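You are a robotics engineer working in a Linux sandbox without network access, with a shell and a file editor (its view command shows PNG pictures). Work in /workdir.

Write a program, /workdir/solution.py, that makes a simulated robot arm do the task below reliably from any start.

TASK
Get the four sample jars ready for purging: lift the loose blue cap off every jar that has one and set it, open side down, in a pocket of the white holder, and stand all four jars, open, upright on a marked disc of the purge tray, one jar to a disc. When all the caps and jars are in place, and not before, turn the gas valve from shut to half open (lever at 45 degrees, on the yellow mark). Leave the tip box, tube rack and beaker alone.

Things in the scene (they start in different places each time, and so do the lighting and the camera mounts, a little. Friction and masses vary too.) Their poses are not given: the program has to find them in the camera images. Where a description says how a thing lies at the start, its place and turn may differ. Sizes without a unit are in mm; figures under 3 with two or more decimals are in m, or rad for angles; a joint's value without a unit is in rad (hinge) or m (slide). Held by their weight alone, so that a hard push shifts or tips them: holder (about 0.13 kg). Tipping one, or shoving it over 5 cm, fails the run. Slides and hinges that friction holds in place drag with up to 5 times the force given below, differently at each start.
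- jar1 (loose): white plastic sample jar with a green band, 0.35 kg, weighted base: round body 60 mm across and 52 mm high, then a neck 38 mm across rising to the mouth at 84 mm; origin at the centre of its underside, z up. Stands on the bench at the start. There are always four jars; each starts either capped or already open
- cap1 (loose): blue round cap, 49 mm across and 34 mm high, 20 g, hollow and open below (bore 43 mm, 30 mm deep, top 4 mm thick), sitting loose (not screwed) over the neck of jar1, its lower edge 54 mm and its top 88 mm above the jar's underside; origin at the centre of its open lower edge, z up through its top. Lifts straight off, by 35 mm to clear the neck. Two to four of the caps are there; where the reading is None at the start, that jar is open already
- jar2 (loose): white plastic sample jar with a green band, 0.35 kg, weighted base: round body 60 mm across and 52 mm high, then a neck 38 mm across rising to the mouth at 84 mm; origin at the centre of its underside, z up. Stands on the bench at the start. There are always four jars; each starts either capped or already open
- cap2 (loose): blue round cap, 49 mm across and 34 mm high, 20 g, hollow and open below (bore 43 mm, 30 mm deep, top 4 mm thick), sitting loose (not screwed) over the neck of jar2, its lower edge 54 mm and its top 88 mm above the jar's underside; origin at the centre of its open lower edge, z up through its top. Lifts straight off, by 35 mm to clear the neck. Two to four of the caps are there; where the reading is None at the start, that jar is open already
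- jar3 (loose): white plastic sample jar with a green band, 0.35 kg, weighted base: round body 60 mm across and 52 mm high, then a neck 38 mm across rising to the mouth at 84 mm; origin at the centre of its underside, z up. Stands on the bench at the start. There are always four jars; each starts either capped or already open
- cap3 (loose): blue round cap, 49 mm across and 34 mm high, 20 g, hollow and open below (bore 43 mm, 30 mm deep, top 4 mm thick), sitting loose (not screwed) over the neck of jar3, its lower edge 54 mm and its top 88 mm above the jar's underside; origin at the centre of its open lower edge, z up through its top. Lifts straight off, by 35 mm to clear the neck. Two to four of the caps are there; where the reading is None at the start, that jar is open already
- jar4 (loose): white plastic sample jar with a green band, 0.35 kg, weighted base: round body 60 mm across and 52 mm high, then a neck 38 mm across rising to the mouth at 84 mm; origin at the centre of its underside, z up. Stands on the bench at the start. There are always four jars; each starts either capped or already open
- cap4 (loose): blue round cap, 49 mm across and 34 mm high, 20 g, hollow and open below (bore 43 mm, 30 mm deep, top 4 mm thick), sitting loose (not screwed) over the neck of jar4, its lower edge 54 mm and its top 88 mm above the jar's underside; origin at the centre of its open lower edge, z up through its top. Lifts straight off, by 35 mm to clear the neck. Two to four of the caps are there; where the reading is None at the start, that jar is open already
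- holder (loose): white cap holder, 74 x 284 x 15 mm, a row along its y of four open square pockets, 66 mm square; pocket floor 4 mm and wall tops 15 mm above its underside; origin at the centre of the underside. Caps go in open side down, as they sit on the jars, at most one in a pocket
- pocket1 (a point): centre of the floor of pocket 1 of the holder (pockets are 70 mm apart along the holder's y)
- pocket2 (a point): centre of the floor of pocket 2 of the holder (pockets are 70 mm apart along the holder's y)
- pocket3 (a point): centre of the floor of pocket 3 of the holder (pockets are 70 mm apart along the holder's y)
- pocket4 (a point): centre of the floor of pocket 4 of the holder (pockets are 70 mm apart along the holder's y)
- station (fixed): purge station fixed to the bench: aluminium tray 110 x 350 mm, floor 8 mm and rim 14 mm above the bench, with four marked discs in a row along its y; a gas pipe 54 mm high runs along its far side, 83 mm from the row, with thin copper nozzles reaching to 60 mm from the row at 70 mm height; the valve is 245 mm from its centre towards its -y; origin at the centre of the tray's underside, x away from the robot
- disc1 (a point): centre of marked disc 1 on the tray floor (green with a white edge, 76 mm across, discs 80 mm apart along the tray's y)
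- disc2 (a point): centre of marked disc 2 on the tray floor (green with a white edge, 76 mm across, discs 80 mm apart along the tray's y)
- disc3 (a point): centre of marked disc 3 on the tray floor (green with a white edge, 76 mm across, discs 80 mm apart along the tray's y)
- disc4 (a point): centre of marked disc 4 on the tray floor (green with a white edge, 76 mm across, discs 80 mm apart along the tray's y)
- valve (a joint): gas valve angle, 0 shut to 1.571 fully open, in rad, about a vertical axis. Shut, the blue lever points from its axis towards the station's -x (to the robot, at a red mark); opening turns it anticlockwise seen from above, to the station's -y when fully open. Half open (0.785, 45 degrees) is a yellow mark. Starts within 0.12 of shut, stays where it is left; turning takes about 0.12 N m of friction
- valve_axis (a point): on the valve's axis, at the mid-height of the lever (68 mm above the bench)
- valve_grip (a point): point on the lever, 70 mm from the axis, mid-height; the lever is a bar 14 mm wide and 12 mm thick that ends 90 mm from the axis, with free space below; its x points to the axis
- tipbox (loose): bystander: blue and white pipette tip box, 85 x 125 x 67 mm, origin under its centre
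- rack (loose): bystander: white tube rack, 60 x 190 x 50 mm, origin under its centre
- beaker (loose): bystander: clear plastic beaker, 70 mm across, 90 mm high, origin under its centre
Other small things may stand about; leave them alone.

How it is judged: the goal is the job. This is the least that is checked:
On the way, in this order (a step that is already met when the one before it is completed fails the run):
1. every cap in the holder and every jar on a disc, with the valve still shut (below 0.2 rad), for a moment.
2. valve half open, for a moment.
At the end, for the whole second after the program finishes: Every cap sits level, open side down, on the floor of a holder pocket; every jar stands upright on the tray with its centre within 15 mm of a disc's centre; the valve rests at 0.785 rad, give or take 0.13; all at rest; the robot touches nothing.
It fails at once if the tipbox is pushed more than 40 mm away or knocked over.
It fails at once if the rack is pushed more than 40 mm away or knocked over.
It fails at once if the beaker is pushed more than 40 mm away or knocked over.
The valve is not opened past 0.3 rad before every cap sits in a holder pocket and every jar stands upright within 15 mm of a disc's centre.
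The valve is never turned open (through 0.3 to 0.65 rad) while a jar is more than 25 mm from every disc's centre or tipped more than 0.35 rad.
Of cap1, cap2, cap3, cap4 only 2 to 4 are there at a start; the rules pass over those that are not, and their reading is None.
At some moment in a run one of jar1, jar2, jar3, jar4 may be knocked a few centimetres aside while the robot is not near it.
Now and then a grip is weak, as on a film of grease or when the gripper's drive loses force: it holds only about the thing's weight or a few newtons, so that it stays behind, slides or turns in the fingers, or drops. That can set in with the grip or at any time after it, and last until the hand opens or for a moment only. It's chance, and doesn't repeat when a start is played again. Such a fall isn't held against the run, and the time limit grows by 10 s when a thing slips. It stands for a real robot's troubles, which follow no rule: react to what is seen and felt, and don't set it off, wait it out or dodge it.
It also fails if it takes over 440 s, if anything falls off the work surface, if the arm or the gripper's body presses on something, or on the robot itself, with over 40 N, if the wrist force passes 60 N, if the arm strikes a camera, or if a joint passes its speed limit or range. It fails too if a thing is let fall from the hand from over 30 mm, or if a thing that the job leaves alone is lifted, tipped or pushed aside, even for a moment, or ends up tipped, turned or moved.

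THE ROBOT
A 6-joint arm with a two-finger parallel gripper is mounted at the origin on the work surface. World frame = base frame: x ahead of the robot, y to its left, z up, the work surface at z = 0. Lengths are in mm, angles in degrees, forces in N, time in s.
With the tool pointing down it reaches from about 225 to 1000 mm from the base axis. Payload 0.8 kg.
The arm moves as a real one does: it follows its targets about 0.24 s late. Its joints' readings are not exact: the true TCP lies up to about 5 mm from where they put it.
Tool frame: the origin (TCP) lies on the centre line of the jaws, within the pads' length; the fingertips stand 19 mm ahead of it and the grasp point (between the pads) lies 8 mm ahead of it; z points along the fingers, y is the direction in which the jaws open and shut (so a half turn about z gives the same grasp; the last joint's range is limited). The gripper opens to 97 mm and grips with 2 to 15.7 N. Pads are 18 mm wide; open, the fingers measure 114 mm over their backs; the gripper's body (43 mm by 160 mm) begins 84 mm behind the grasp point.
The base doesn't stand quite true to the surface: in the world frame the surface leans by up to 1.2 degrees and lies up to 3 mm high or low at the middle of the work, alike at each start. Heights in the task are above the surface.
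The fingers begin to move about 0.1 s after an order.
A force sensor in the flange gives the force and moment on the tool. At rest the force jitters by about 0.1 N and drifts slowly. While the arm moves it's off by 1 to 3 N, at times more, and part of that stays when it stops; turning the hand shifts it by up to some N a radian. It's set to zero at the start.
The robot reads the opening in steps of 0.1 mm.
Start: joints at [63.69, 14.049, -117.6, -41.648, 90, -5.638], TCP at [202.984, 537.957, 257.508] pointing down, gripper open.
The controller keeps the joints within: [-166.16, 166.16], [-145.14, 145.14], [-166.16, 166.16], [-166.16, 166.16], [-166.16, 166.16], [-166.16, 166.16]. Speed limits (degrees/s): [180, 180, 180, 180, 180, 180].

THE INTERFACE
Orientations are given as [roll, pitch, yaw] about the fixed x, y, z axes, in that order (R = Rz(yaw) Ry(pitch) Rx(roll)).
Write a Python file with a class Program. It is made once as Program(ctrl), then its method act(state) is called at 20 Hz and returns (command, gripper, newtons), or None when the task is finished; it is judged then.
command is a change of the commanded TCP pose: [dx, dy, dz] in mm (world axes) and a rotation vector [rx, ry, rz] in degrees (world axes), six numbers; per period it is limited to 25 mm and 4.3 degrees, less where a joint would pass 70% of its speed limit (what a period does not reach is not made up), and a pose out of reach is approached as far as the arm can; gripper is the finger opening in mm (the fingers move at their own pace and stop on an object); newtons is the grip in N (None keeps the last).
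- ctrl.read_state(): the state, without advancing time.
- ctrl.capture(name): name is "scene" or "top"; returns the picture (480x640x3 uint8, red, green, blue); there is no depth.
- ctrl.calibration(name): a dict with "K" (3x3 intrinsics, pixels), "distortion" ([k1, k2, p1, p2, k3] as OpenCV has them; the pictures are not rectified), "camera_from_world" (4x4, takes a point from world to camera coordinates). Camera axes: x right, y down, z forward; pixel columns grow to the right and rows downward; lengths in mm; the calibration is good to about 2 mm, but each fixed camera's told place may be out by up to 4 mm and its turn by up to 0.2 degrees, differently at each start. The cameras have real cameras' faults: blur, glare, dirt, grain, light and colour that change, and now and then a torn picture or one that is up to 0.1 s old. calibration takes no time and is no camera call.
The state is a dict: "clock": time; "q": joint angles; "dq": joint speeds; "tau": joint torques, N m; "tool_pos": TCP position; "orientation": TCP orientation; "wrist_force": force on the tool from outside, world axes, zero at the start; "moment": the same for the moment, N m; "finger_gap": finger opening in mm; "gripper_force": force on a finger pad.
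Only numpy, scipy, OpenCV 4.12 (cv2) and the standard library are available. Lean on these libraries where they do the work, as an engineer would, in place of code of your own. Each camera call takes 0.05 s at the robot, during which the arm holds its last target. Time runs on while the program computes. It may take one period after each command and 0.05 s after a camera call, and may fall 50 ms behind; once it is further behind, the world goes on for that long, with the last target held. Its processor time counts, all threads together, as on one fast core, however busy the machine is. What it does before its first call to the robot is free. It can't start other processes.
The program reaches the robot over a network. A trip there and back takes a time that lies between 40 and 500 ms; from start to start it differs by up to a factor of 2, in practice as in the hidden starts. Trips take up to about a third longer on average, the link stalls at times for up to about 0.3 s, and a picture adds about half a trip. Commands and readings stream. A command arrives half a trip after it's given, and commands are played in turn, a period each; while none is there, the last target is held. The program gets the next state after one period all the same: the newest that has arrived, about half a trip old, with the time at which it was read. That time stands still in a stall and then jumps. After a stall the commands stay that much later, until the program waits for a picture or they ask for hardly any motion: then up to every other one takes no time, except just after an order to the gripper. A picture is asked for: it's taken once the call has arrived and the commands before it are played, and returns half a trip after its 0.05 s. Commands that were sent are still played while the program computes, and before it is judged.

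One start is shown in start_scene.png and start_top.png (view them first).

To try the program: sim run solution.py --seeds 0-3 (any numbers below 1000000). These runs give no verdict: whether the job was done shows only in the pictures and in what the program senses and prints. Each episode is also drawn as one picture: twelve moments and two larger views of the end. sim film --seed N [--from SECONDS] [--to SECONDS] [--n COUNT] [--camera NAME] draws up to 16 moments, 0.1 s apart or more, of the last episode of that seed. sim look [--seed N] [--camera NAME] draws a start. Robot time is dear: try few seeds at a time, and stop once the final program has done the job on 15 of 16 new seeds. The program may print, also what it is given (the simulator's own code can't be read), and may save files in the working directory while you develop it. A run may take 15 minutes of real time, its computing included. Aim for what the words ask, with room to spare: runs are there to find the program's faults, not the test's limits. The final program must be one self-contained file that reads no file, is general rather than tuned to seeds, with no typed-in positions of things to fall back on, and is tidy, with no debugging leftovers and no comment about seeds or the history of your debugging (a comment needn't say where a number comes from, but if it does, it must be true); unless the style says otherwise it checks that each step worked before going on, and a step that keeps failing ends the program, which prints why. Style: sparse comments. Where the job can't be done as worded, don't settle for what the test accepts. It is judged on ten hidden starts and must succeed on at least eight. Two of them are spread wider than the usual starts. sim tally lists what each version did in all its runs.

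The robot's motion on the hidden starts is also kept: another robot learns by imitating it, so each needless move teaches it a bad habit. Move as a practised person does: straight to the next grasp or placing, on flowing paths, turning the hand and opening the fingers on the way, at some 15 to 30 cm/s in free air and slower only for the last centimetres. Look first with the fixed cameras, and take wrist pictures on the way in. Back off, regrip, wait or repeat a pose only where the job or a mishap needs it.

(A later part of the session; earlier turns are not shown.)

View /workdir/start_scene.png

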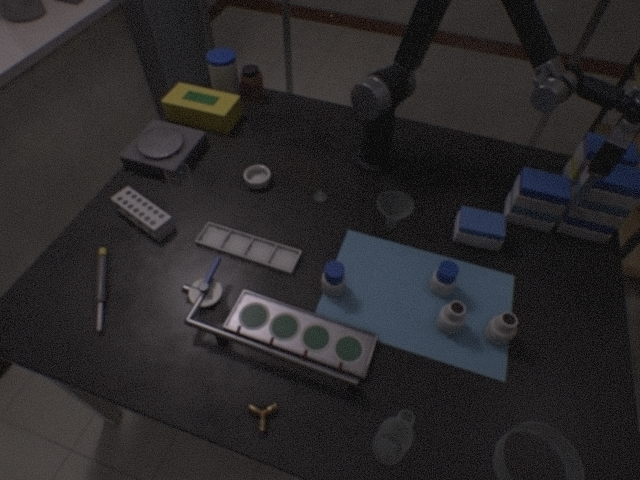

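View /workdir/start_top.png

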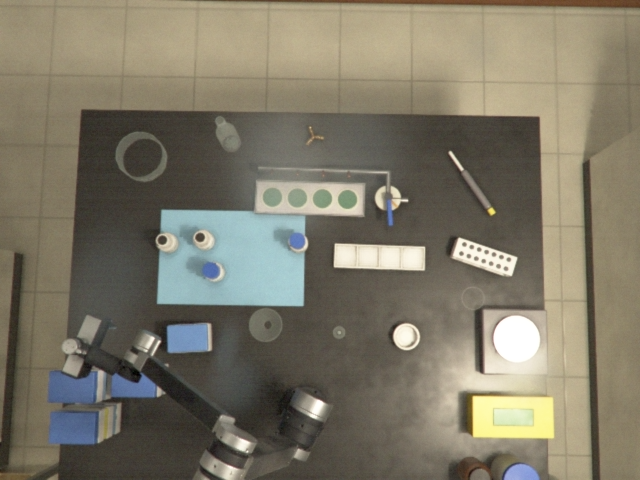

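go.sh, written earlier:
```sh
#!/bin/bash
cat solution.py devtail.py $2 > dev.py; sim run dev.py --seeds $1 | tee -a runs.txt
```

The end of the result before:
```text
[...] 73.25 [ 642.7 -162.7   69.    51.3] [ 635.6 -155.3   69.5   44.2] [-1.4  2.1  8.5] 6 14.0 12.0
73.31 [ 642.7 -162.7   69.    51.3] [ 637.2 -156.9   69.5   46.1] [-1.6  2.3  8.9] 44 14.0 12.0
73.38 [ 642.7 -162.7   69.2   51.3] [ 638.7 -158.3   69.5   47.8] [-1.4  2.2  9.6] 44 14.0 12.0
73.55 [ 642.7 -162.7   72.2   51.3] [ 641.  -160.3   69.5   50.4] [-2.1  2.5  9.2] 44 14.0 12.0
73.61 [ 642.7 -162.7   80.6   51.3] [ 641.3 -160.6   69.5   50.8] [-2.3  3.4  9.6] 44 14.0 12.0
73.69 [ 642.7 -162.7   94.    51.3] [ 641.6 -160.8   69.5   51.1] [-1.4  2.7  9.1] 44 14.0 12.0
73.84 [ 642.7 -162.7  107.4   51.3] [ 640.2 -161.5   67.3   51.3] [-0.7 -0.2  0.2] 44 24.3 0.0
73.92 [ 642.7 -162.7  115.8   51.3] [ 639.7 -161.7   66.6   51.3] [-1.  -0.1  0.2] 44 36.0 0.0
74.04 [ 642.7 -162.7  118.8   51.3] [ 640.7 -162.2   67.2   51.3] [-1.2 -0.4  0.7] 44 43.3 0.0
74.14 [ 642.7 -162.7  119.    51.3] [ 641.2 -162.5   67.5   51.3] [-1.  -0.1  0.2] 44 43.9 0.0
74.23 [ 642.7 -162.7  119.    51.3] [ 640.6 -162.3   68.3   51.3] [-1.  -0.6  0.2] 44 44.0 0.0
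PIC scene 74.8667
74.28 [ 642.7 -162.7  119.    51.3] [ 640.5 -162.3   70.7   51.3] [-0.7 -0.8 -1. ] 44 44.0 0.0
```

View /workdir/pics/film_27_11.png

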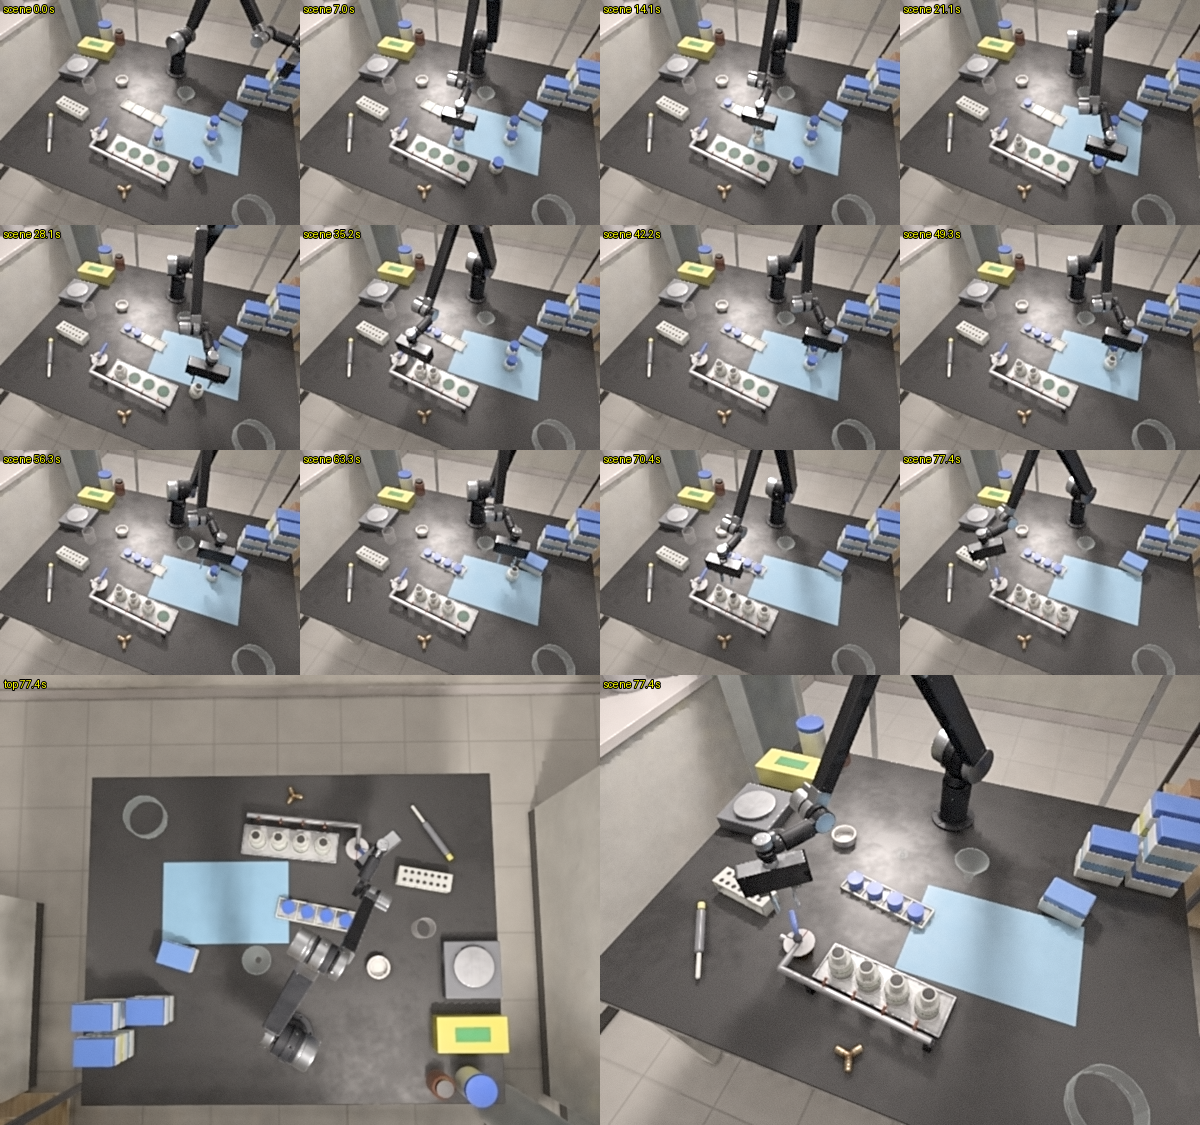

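```bash
cd /workdir; cat > ed.py <<'E'
s=open('solution.py').read()
def rep(a,b):
    global s
    assert s.count(a)==1,a
    s=s.replace(a,b)
rep('WORK_X, WORK_Y =','BASE_OFFSET = np.radians(0.5)  # true heading of the arm less its reading, measured from where things landed\nWORK_X, WORK_Y =')
rep('HAND_SEEN_AT = np.array([0.0, 0.0])','HAND_SEEN_AT = np.array([0.0, 1.2])')
rep('''        world_from_bench[2, [0, 1, 3]] = BENCH
''','''        world_from_bench[:3, :3] = Rotation.from_euler("z", BASE_OFFSET).as_matrix()
        world_from_bench[2, [0, 1, 3]] = BENCH
''')
open('solution.py','w').write(s)
E
python3 ed.py
cat > drop.py <<'E'

_Log = Program
class Program(_Log):
    plan = PLAN
    count = 0
    def carry(s, source, goal, grip, obstacles):
        share = s.plan.get(s.count); s.count += 1
        gen = super().carry(source, goal, grip, obstacles); left = 6
        while True:
            try: c, g, n = next(gen)
            except StopIteration as e: return e.value
            if share is not None and left and distance(s.arm.pose, source) >= share * distance(goal, source) - 1 and s.arm.pose[2] > source[2] + grip.height - 200:
                if left == 6: print('forced drop', grip.width, s.arm.state['clock'], s.arm.pose.round())
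                left -= 1; g = grip.width + 4
            yield c, g, n
E
sed 's/PLAN/{0:0.5,2:0.6,4:0.85,6:0.8}/' drop.py > d1.py; ./go.sh 4,12 d1.py
```

```text
seed 4: ran (108.07 s, 0.94 s of it while the program computed)
  peaks (forces smoothed over 0.04 s; joint_speed as a share of its limit): {'wrist_N': 8.42, 'joint_speed': 0.4}
  printed:
    key 428156
    forced drop 38 7.375 [554.  -8. 123.  -0.]
    8.7 s: a jar slipped
    forced drop 49 27.35 [479. -27. 104.  -0.]
    28.7 s: a cap slipped
    forced drop 38 47.6667 [665.   4. 123.   0.]
    49.0 s: a jar slipped
    49.4 s: a jar has moved
    forced drop 49 60.1917 [441. -71.  92.  -0.]
    61.5 s: a cap slipped
    Done: caps in the holder, jars on the discs, valve half open.
    t 105.4417
seed 12: ran (100.5 s, 0.92 s of it while the program computed)
  peaks (forces smoothed over 0.04 s; joint_speed as a share of its limit): {'wrist_N': 14.03, 'joint_speed': 0.4}
  printed:
    key 539412
    forced drop 49 7.875 [503. -21. 111.   0.]
    9.2 s: a cap slipped
    forced drop 38 28.8833 [612.  32. 123.   0.]
    30.4 s: a jar slipped
    forced drop 49 52.825 [ 475. -163.   89.   -0.]
    54.1 s: a cap slipped
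    forced drop 38 72.5417 [620.  13. 123.   0.]
    74.0 s: a jar slipped
    74.4 s: a jar has moved
    78.7 s: a jar slipped
    82.3 s: a jar slipped
    85.6 s: a jar slipped
    86.3 s: a jar has moved
    89.7 s: a jar slipped
    93.1 s: a jar slipped
    93.9 s: a jar has moved
    93.9 s: a jar has moved
    98.1 s: a jar slipped
    Stopped: too many mishaps, the last: a jar slipped
    t 98.1
seed 4 drawn, picture: /workdir/pics/film_29_4.png
seed 12 drawn, picture: /workdir/pics/film_29_12.png
2 run
```

View /workdir/pics/film_29_12.png

```bash
cd /workdir; python3 an.py 428156 539412; python3 pic.py 539412 3 4 -10 -9 -8 -1
```

View /workdir/pics/o.png

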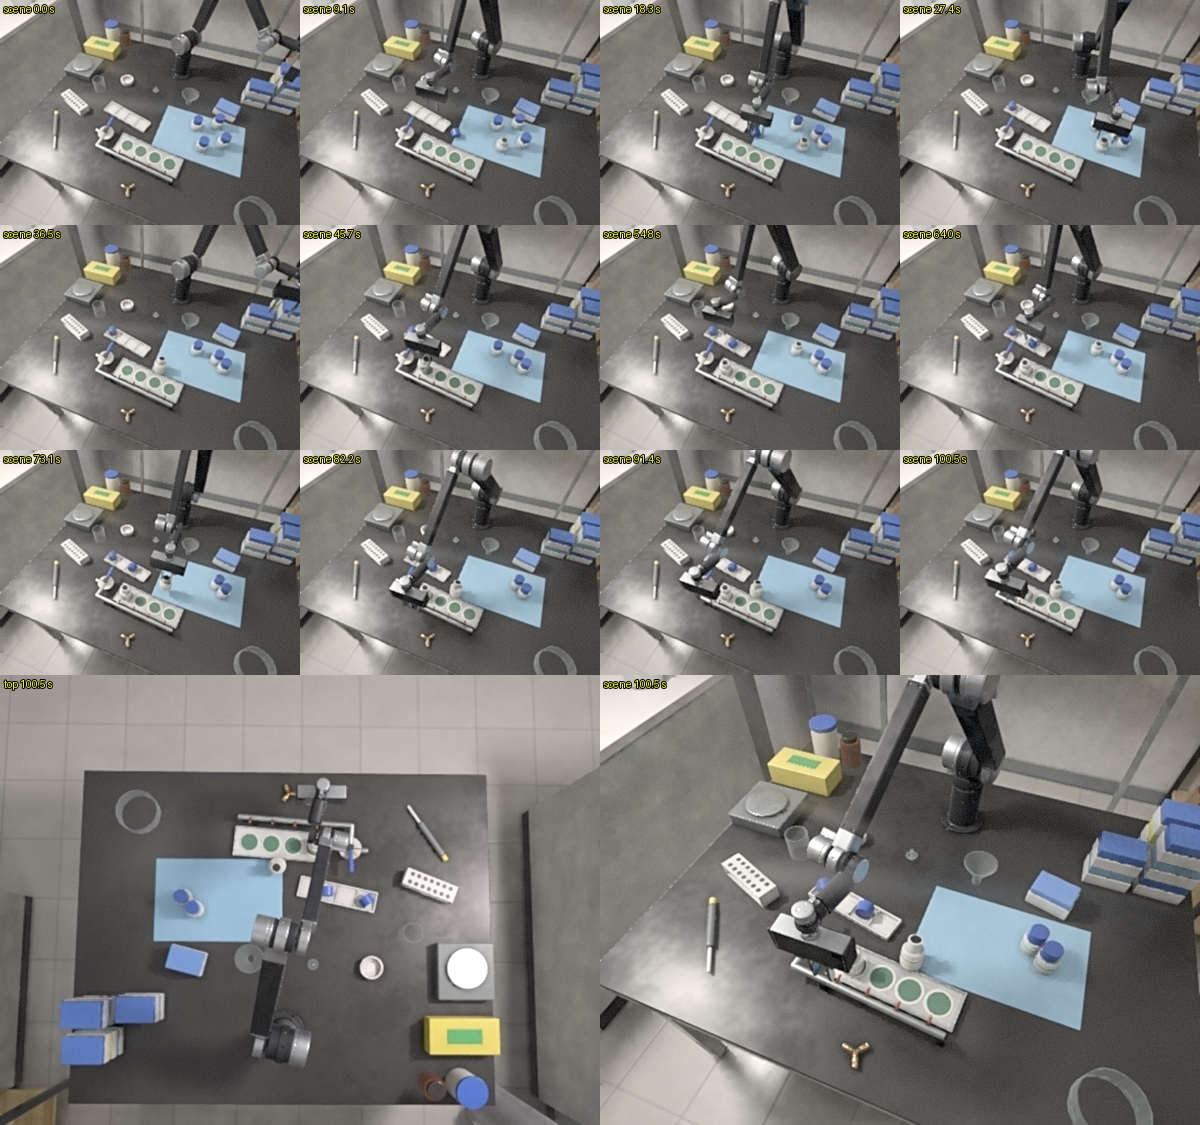

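```text
== 428156
s 5.2 0 [426. 116.] hJ0.63(-1,0) C0.61(-2,-2) C0.60(-0,-1) C0.60(-1,0)
t 13.1 1 [203. 538.] J0.11(-4,1) C0.84(0,0) C0.84(0,0) C0.83(0,0)
s 13.6 1 [203. 538.] J0.02(6,-9) C0.63(-2,-2) C0.61(0,-1) C0.56(-1,1)
s 17.3 1 [536.  18.] C0.60(-1,1) C0.61(-1,-2) C0.63(-1,2) hJ0.63(0,0)
s 24.5 1 [572. 275.] hC0.04(-12,-9) hC-0.02(3,3) hC0.56(0,1) D0.85(0,-0)
t 32.9 1 [203. 538.] C0.84(-0,1) C0.83(0,-0) C-0.01(13,13) D0.89(0,-0)
s 33.5 1 [203. 538.] C0.63(-2,-1) C0.58(0,-1) C-0.08(-1,-11) D0.85(0,-0)
s 45.1 1 [570. 274.] hC-0.05(13,-5) hC0.03(0,-3) D0.86(0,-0) hJ0.75(0,0) p0.59(-2,1)
s 50.1 1 [679. -34.] C0.60(-3,-1) C0.55(-0,-1) hD0.85(0,-0) hJ0.20(-12,-4) hp0.42(-7,-2)
s 50.6 1 [679. -34.] C0.61(-3,-2) C0.56(-0,-1) hD0.85(1,-1) hJ0.78(-0,0) hp0.55(-4,0)
s 57.2 1 [473. 287.] hC-0.01(8,-1) hC0.56(-1,-1) D0.85(0,-0) D0.78(1,-1) p0.61(-4,1)
t 65.6 1 [203. 538.] C0.84(-0,1) C-0.05(13,12) D0.89(0,-0) D0.91(2,-1) p0.85(-1,1)
s 66.2 1 [203. 538.] C0.62(-2,-2) C-0.05(-12,0) D0.86(0,-0) D0.78(1,-1) p0.35(-2,1)
s 78.1 1 [472. 286.] hC0.06(-2,-2) D0.86(0,-0) D0.80(1,-1) hJ0.70(-0,0) p0.52(-3,-2) p0.51(5,-0)
s 86.2 1 [363. 279.] hC0.61(-3,-2) D0.85(1,-0) D0.80(1,-1) D0.80(-1,-0) p0.54(-1,-1) p0.48(4,-2)
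s 93.9 1 [363. 279.] hJ0.74(-1,-1) D0.86(0,-0) D0.80(1,-1) D0.80(-1,-0) p0.54(-2,-2) p0.50(4,-1) p0.54(-4,0)
s 101.6 1 [ 589. -243.] D0.79(-1,0) D0.89(0,-1) D0.81(2,-1) D0.83(-1,-0) hp0.52(-2,-2) p0.54(4,-1) p0.56(-3,1)
s 106.0 1 [ 604. -292.] D0.80(-1,-0) D0.88(0,-1) D0.83(2,-1) D0.83(-0,-1) p0.50(0,-0) p0.53(5,-1) p0.54(-3,2) valve 0.59/0.730
t 106.6 1 [ 604. -292.] D0.91(-1,-0) D0.89(0,-0) D0.91(2,-1) D0.90(-1,-1) p0.71(2,1) p0.84(2,-4) p0.88(-1,1) valve -0.01/0.775
== 539412
s 5.2 0 [539. 257.] hC0.06(6,5) hC-0.00(7,-0) hC0.39(-0,-0) hC0.65(1,0)
t 13.8 1 [203. 538.] C0.88(-0,0) C0.87(0,0) C0.86(0,-0) C-0.05(13,13)
s 14.4 1 [203. 538.] C0.74(0,-2) C0.72(-0,0) C0.74(1,-1) C-0.08(-13,-5)
s 26.5 1 [535. 255.] hC-0.05(0,-12) hC0.71(2,-1) hC-0.00(7,-4) hJ0.81(-1,0) p0.69(-6,-3)
t 34.8 1 [203. 538.] C-0.03(13,6) C0.65(4,3) C0.87(0,1) J0.06(0,-2) p0.77(-3,-2)
s 35.5 1 [203. 538.] C-0.17(0,-13) C0.57(3,1) C0.72(-1,-1) J-0.01(1,-8) p0.69(-7,-3)
s 39.3 1 [578.  46.] C0.71(-1,-1) C0.55(0,-1) C0.46(1,0) hJ0.74(-1,1) p0.69(-4,-2)
s 49.8 1 [419. 203.] hC0.67(-1,-1) C0.60(-0,-2) C0.44(2,0) D0.94(3,-3) p0.69(-4,-2)
t 58.5 1 [203. 538.] C-0.03(13,10) C0.61(0,-1) C0.70(-0,0) D0.92(4,-4) p0.78(1,-1)
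s 59.2 1 [203. 538.] C-0.00(-10,13) C0.59(-0,-1) C0.47(2,0) D0.94(3,-3) p0.69(-3,-2)
s 69.9 1 [417. 201.] C0.59(-1,-1) C0.47(2,-0) D0.94(3,-3) hJ0.83(-1,1) p0.68(-4,7) p0.68(-4,-2)
s 75.2 1 [657. -19.] C0.55(-0,-2) C0.42(2,0) hD0.93(3,-3) hJ-0.02(2,-8) hp0.03(-6,2) p0.69(-3,-1)
s 75.9 1 [657. -19.] C0.57(1,-1) C0.42(2,-1) hD0.94(3,-3) J0.39(0,-2) hp0.01(-10,-13) p0.67(-2,-1)
s 80.5 1 [ 774. -122.] C0.57(1,-1) C0.44(2,0) hD-0.09(2,6) hJ0.36(-1,-3) hp0.69(-5,6) hp0.64(-4,-2)
s 83.7 1 [ 773. -125.] C0.57(0,-1) C0.42(1,0) hD0.12(3,-3) hJ0.38(-1,-9) hp0.68(-4,6) hp0.62(-4,-6)
s 87.0 1 [ 772. -134.] C0.56(0,-1) C0.43(2,-0) hD0.39(3,-4) hJ0.28(-1,-10) hp0.70(-5,6) hp0.25(-2,-4)
s 87.7 1 [ 772. -134.] C0.57(0,-1) C0.41(2,-0) hD0.57(3,-2) hJ0.35(-0,7) hp0.69(-4,7) hp0.50(0,-5)
s 91.2 1 [ 770. -160.] C0.59(0,-1) C0.40(2,0) hD0.93(3,-3) hJ0.38(0,-7) hp0.69(-4,7) hp0.02(-2,-6)
s 94.6 1 [ 770. -167.] C0.57(0,-1) C0.43(2,0) hD0.92(3,-3) hJ0.15(0,-7) hp0.70(-5,6) hp0.00(-8,-14)
s 95.3 1 [ 770. -167.] C0.57(0,-2) C0.42(2,-0) hD0.93(3,-3) hJ0.41(1,11) hp0.69(-4,7) hp0.04(14,-12)
s 95.9 1 [ 770. -167.] C0.58(0,-1) C0.40(2,0) hD0.94(3,-3) hJ0.40(0,-0) hp0.70(-4,6) hp0.01(7,-2)
t 99.0 1 [ 774. -119.] C0.66(1,-0) C0.71(-0,0) hD0.44(6,-2) hJ0.09(8,12) hp0.71(1,2) hp0.73(0,-1)
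```

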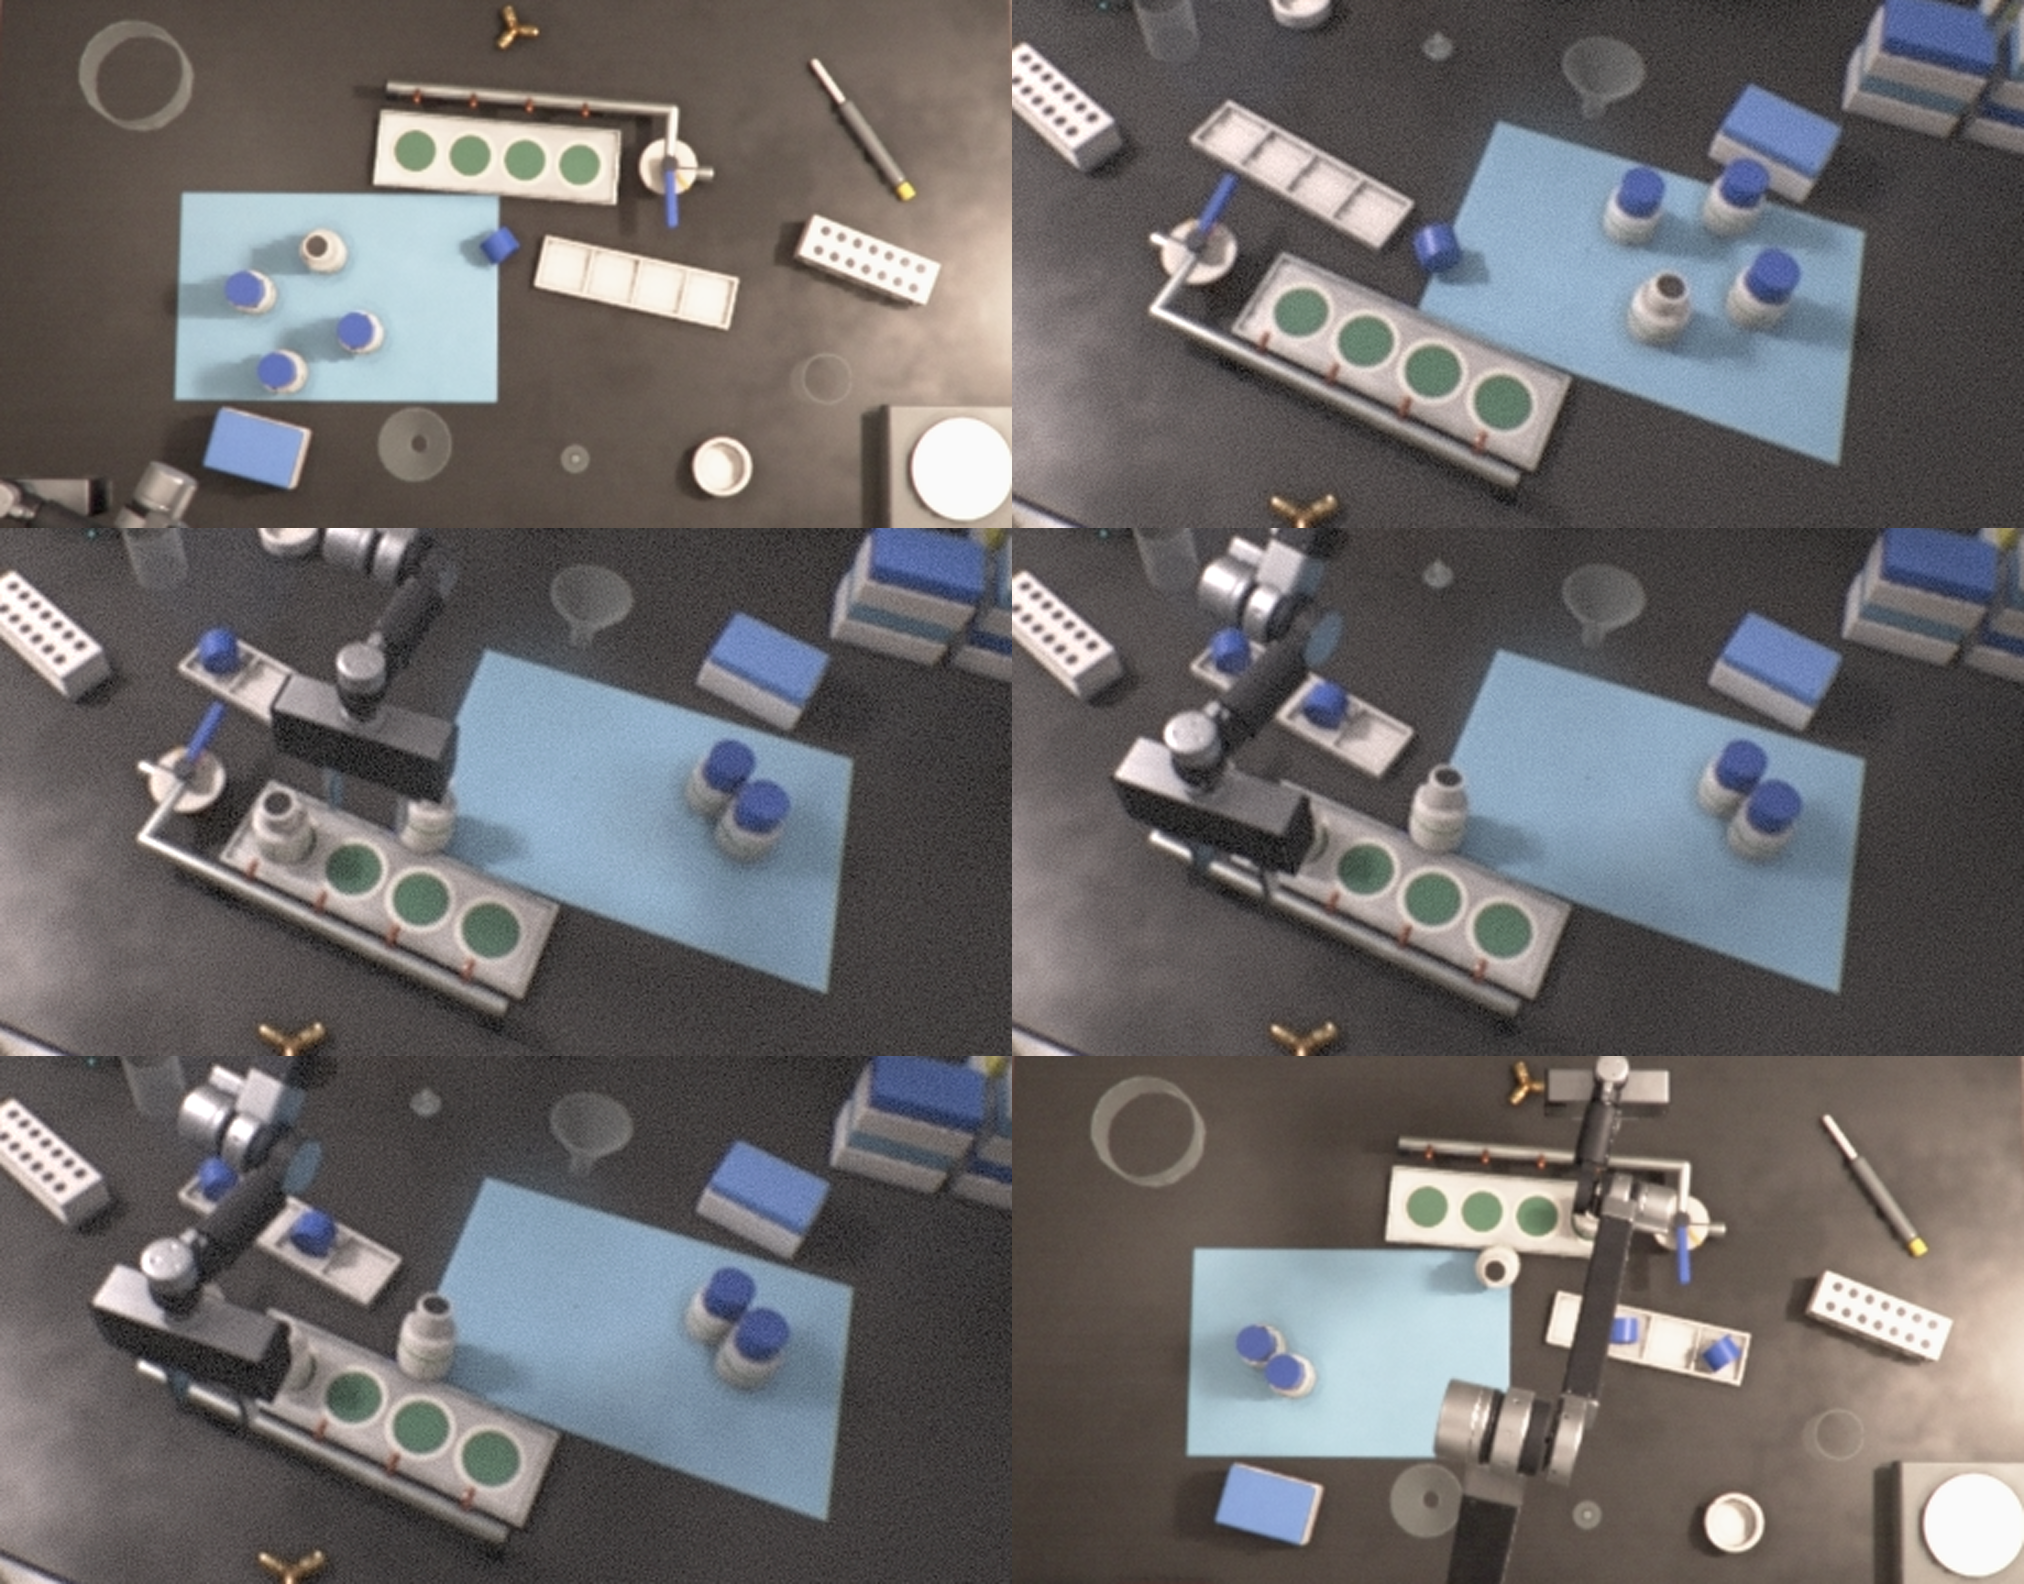

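```bash
cd /workdir; python3 pic.py 428156 7 8 13 14; cp pics/o.png pics/o2.png; cat > ed.py <<'E'
s=open('solution.py').read()
def rep(a,b):
    global s
    assert s.count(a)==1,a
    s=s.replace(a,b)
rep('''    it bends around them if it can. Returns the cost and the path.
''','''    it is a load's path: it bends around them if it can, and keeps low so that a drop does little harm.
    Returns the cost and the path.
''')
rep('''        costs += 10 * np.maximum((curves @ area[:, :2].T + area[:, 2]).max((1, 2)) - 15, 0)
''','''        outside = (curves @ area[:, :2].T + area[:, 2]).max(2)
        costs += 10 * np.maximum(outside.max(1) - 15, 0) + np.maximum(outside + 35, 0).mean(1)
''')
rep('''    crossing = np.c_[curves[best], np.interp(along, along[ridge], needed[ridge])]
    return costs[best], np.vstack([start, crossing, goal])
''','''    profile = np.interp(along, along[ridge], needed[ridge])
    if area is not None:
        ahead = np.maximum.accumulate(needed[::-1])[::-1]
        profile = np.minimum(profile, np.maximum.accumulate(ahead + GLIDE * along) - GLIDE * along)
    return costs[best], np.vstack([start, np.c_[curves[best], profile], goal])
''')
rep('MM_PER_RAD = 220.0\n','MM_PER_RAD = 220.0\nGLIDE = 0.55  # slope at which a load comes down to its carrying height\n')
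rep('lift=30, carry=52','lift=30, carry=34')
open('solution.py','w').write(s)
E
python3 ed.py
cat > d2.py <<'E'

_Log = Program
class Program(_Log):
    def run(s):
        b=s.bench; s.survey(b.discover); s.home=s.arm.pose=s.arm.measured
        for share,jar in zip((0.85,0.65,0.45,0.2),sorted([j for j in b.jars if j.capped],key=lambda j:j.xy[1])):
            yield from s.travel(jar.xy,106,75)
            yield from s.look([jar])
            source=np.r_[jar.xy,54]; yield from s.grasp(source,CAP_GRIP,jar)
            goal=np.r_[b.pockets[0],4]; left=3
            for c,g,n in s.carry(source,goal,CAP_GRIP,b.obstacles()):
                if left and distance(s.arm.pose,source)>=share*distance(goal,source):
                    if left==3: print('drop',s.arm.pose.round()-(0,0,28,0))
                    left-=1; g=50.5
                yield c,g,n
            jar.capped=False
        yield from s.travel(s.home[:2],243,75)
        yield from s.arm.hold(.3)
        s.ctrl.capture('scene')
E
./go.sh 12,16,19 d2.py
python3 - <<'E'
import pickle,numpy as np,cv2
d=pickle.load(open('data/q002a8354.pkl','rb'))
P=[d[n+'_cal']['K']@d[n+'_cal']['camera_from_world'][:3] for n in('top','scene')]
X=cv2.triangulatePoints(*P,np.array([[268.],[322]]),np.array([[400.],[194]]));print('funnel',X[:3,0]/X[3])
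E
```

View /workdir/pics/o2.png

```text
seed 12: ran (36.03 s, 0.53 s of it while the program computed)
  peaks (forces smoothed over 0.04 s; joint_speed as a share of its limit): {'wrist_N': 35.68, 'joint_speed': 0.22}
  printed:
    key 539412
    drop [ 477. -233.   34.    0.]
    drop [ 492. -110.   34.    0.]
    20.1 s: a jar has moved
    drop [474. 217. 106.   0.]
    t 33.1833
seed 16: ran (36.61 s, 0.5 s of it while the program computed)
  peaks (forces smoothed over 0.04 s; joint_speed as a share of its limit): {'wrist_N': 5.95, 'joint_speed': 0.22}
  printed:
    key 278613
    drop [ 453. -306.   42.    0.]
    drop [ 461. -180.   92.    0.]
    drop [461. -26.  68.   0.]
    drop [439. 231. 106.   0.]
    t 34.05
seed 19: ran (33.0 s, 0.39 s of it while the program computed)
  peaks (forces smoothed over 0.04 s; joint_speed as a share of its limit): {'wrist_N': 4.16, 'joint_speed': 0.2}
  printed:
    key 551861
    drop [ 516. -191.   34.   -0.]
    12.6 s: a jar has moved
    drop [506. -51.  34.   0.]
    drop [495. 124. 105.  -0.]
    t 30.225
seed 12 drawn, picture: /workdir/pics/film_32_12.png
seed 16 drawn, picture: /workdir/pics/film_32_16.png
seed 19 drawn, picture: /workdir/pics/film_32_19.png
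3 run
funnel [274.56133817 133.16123317  83.45414564]
```

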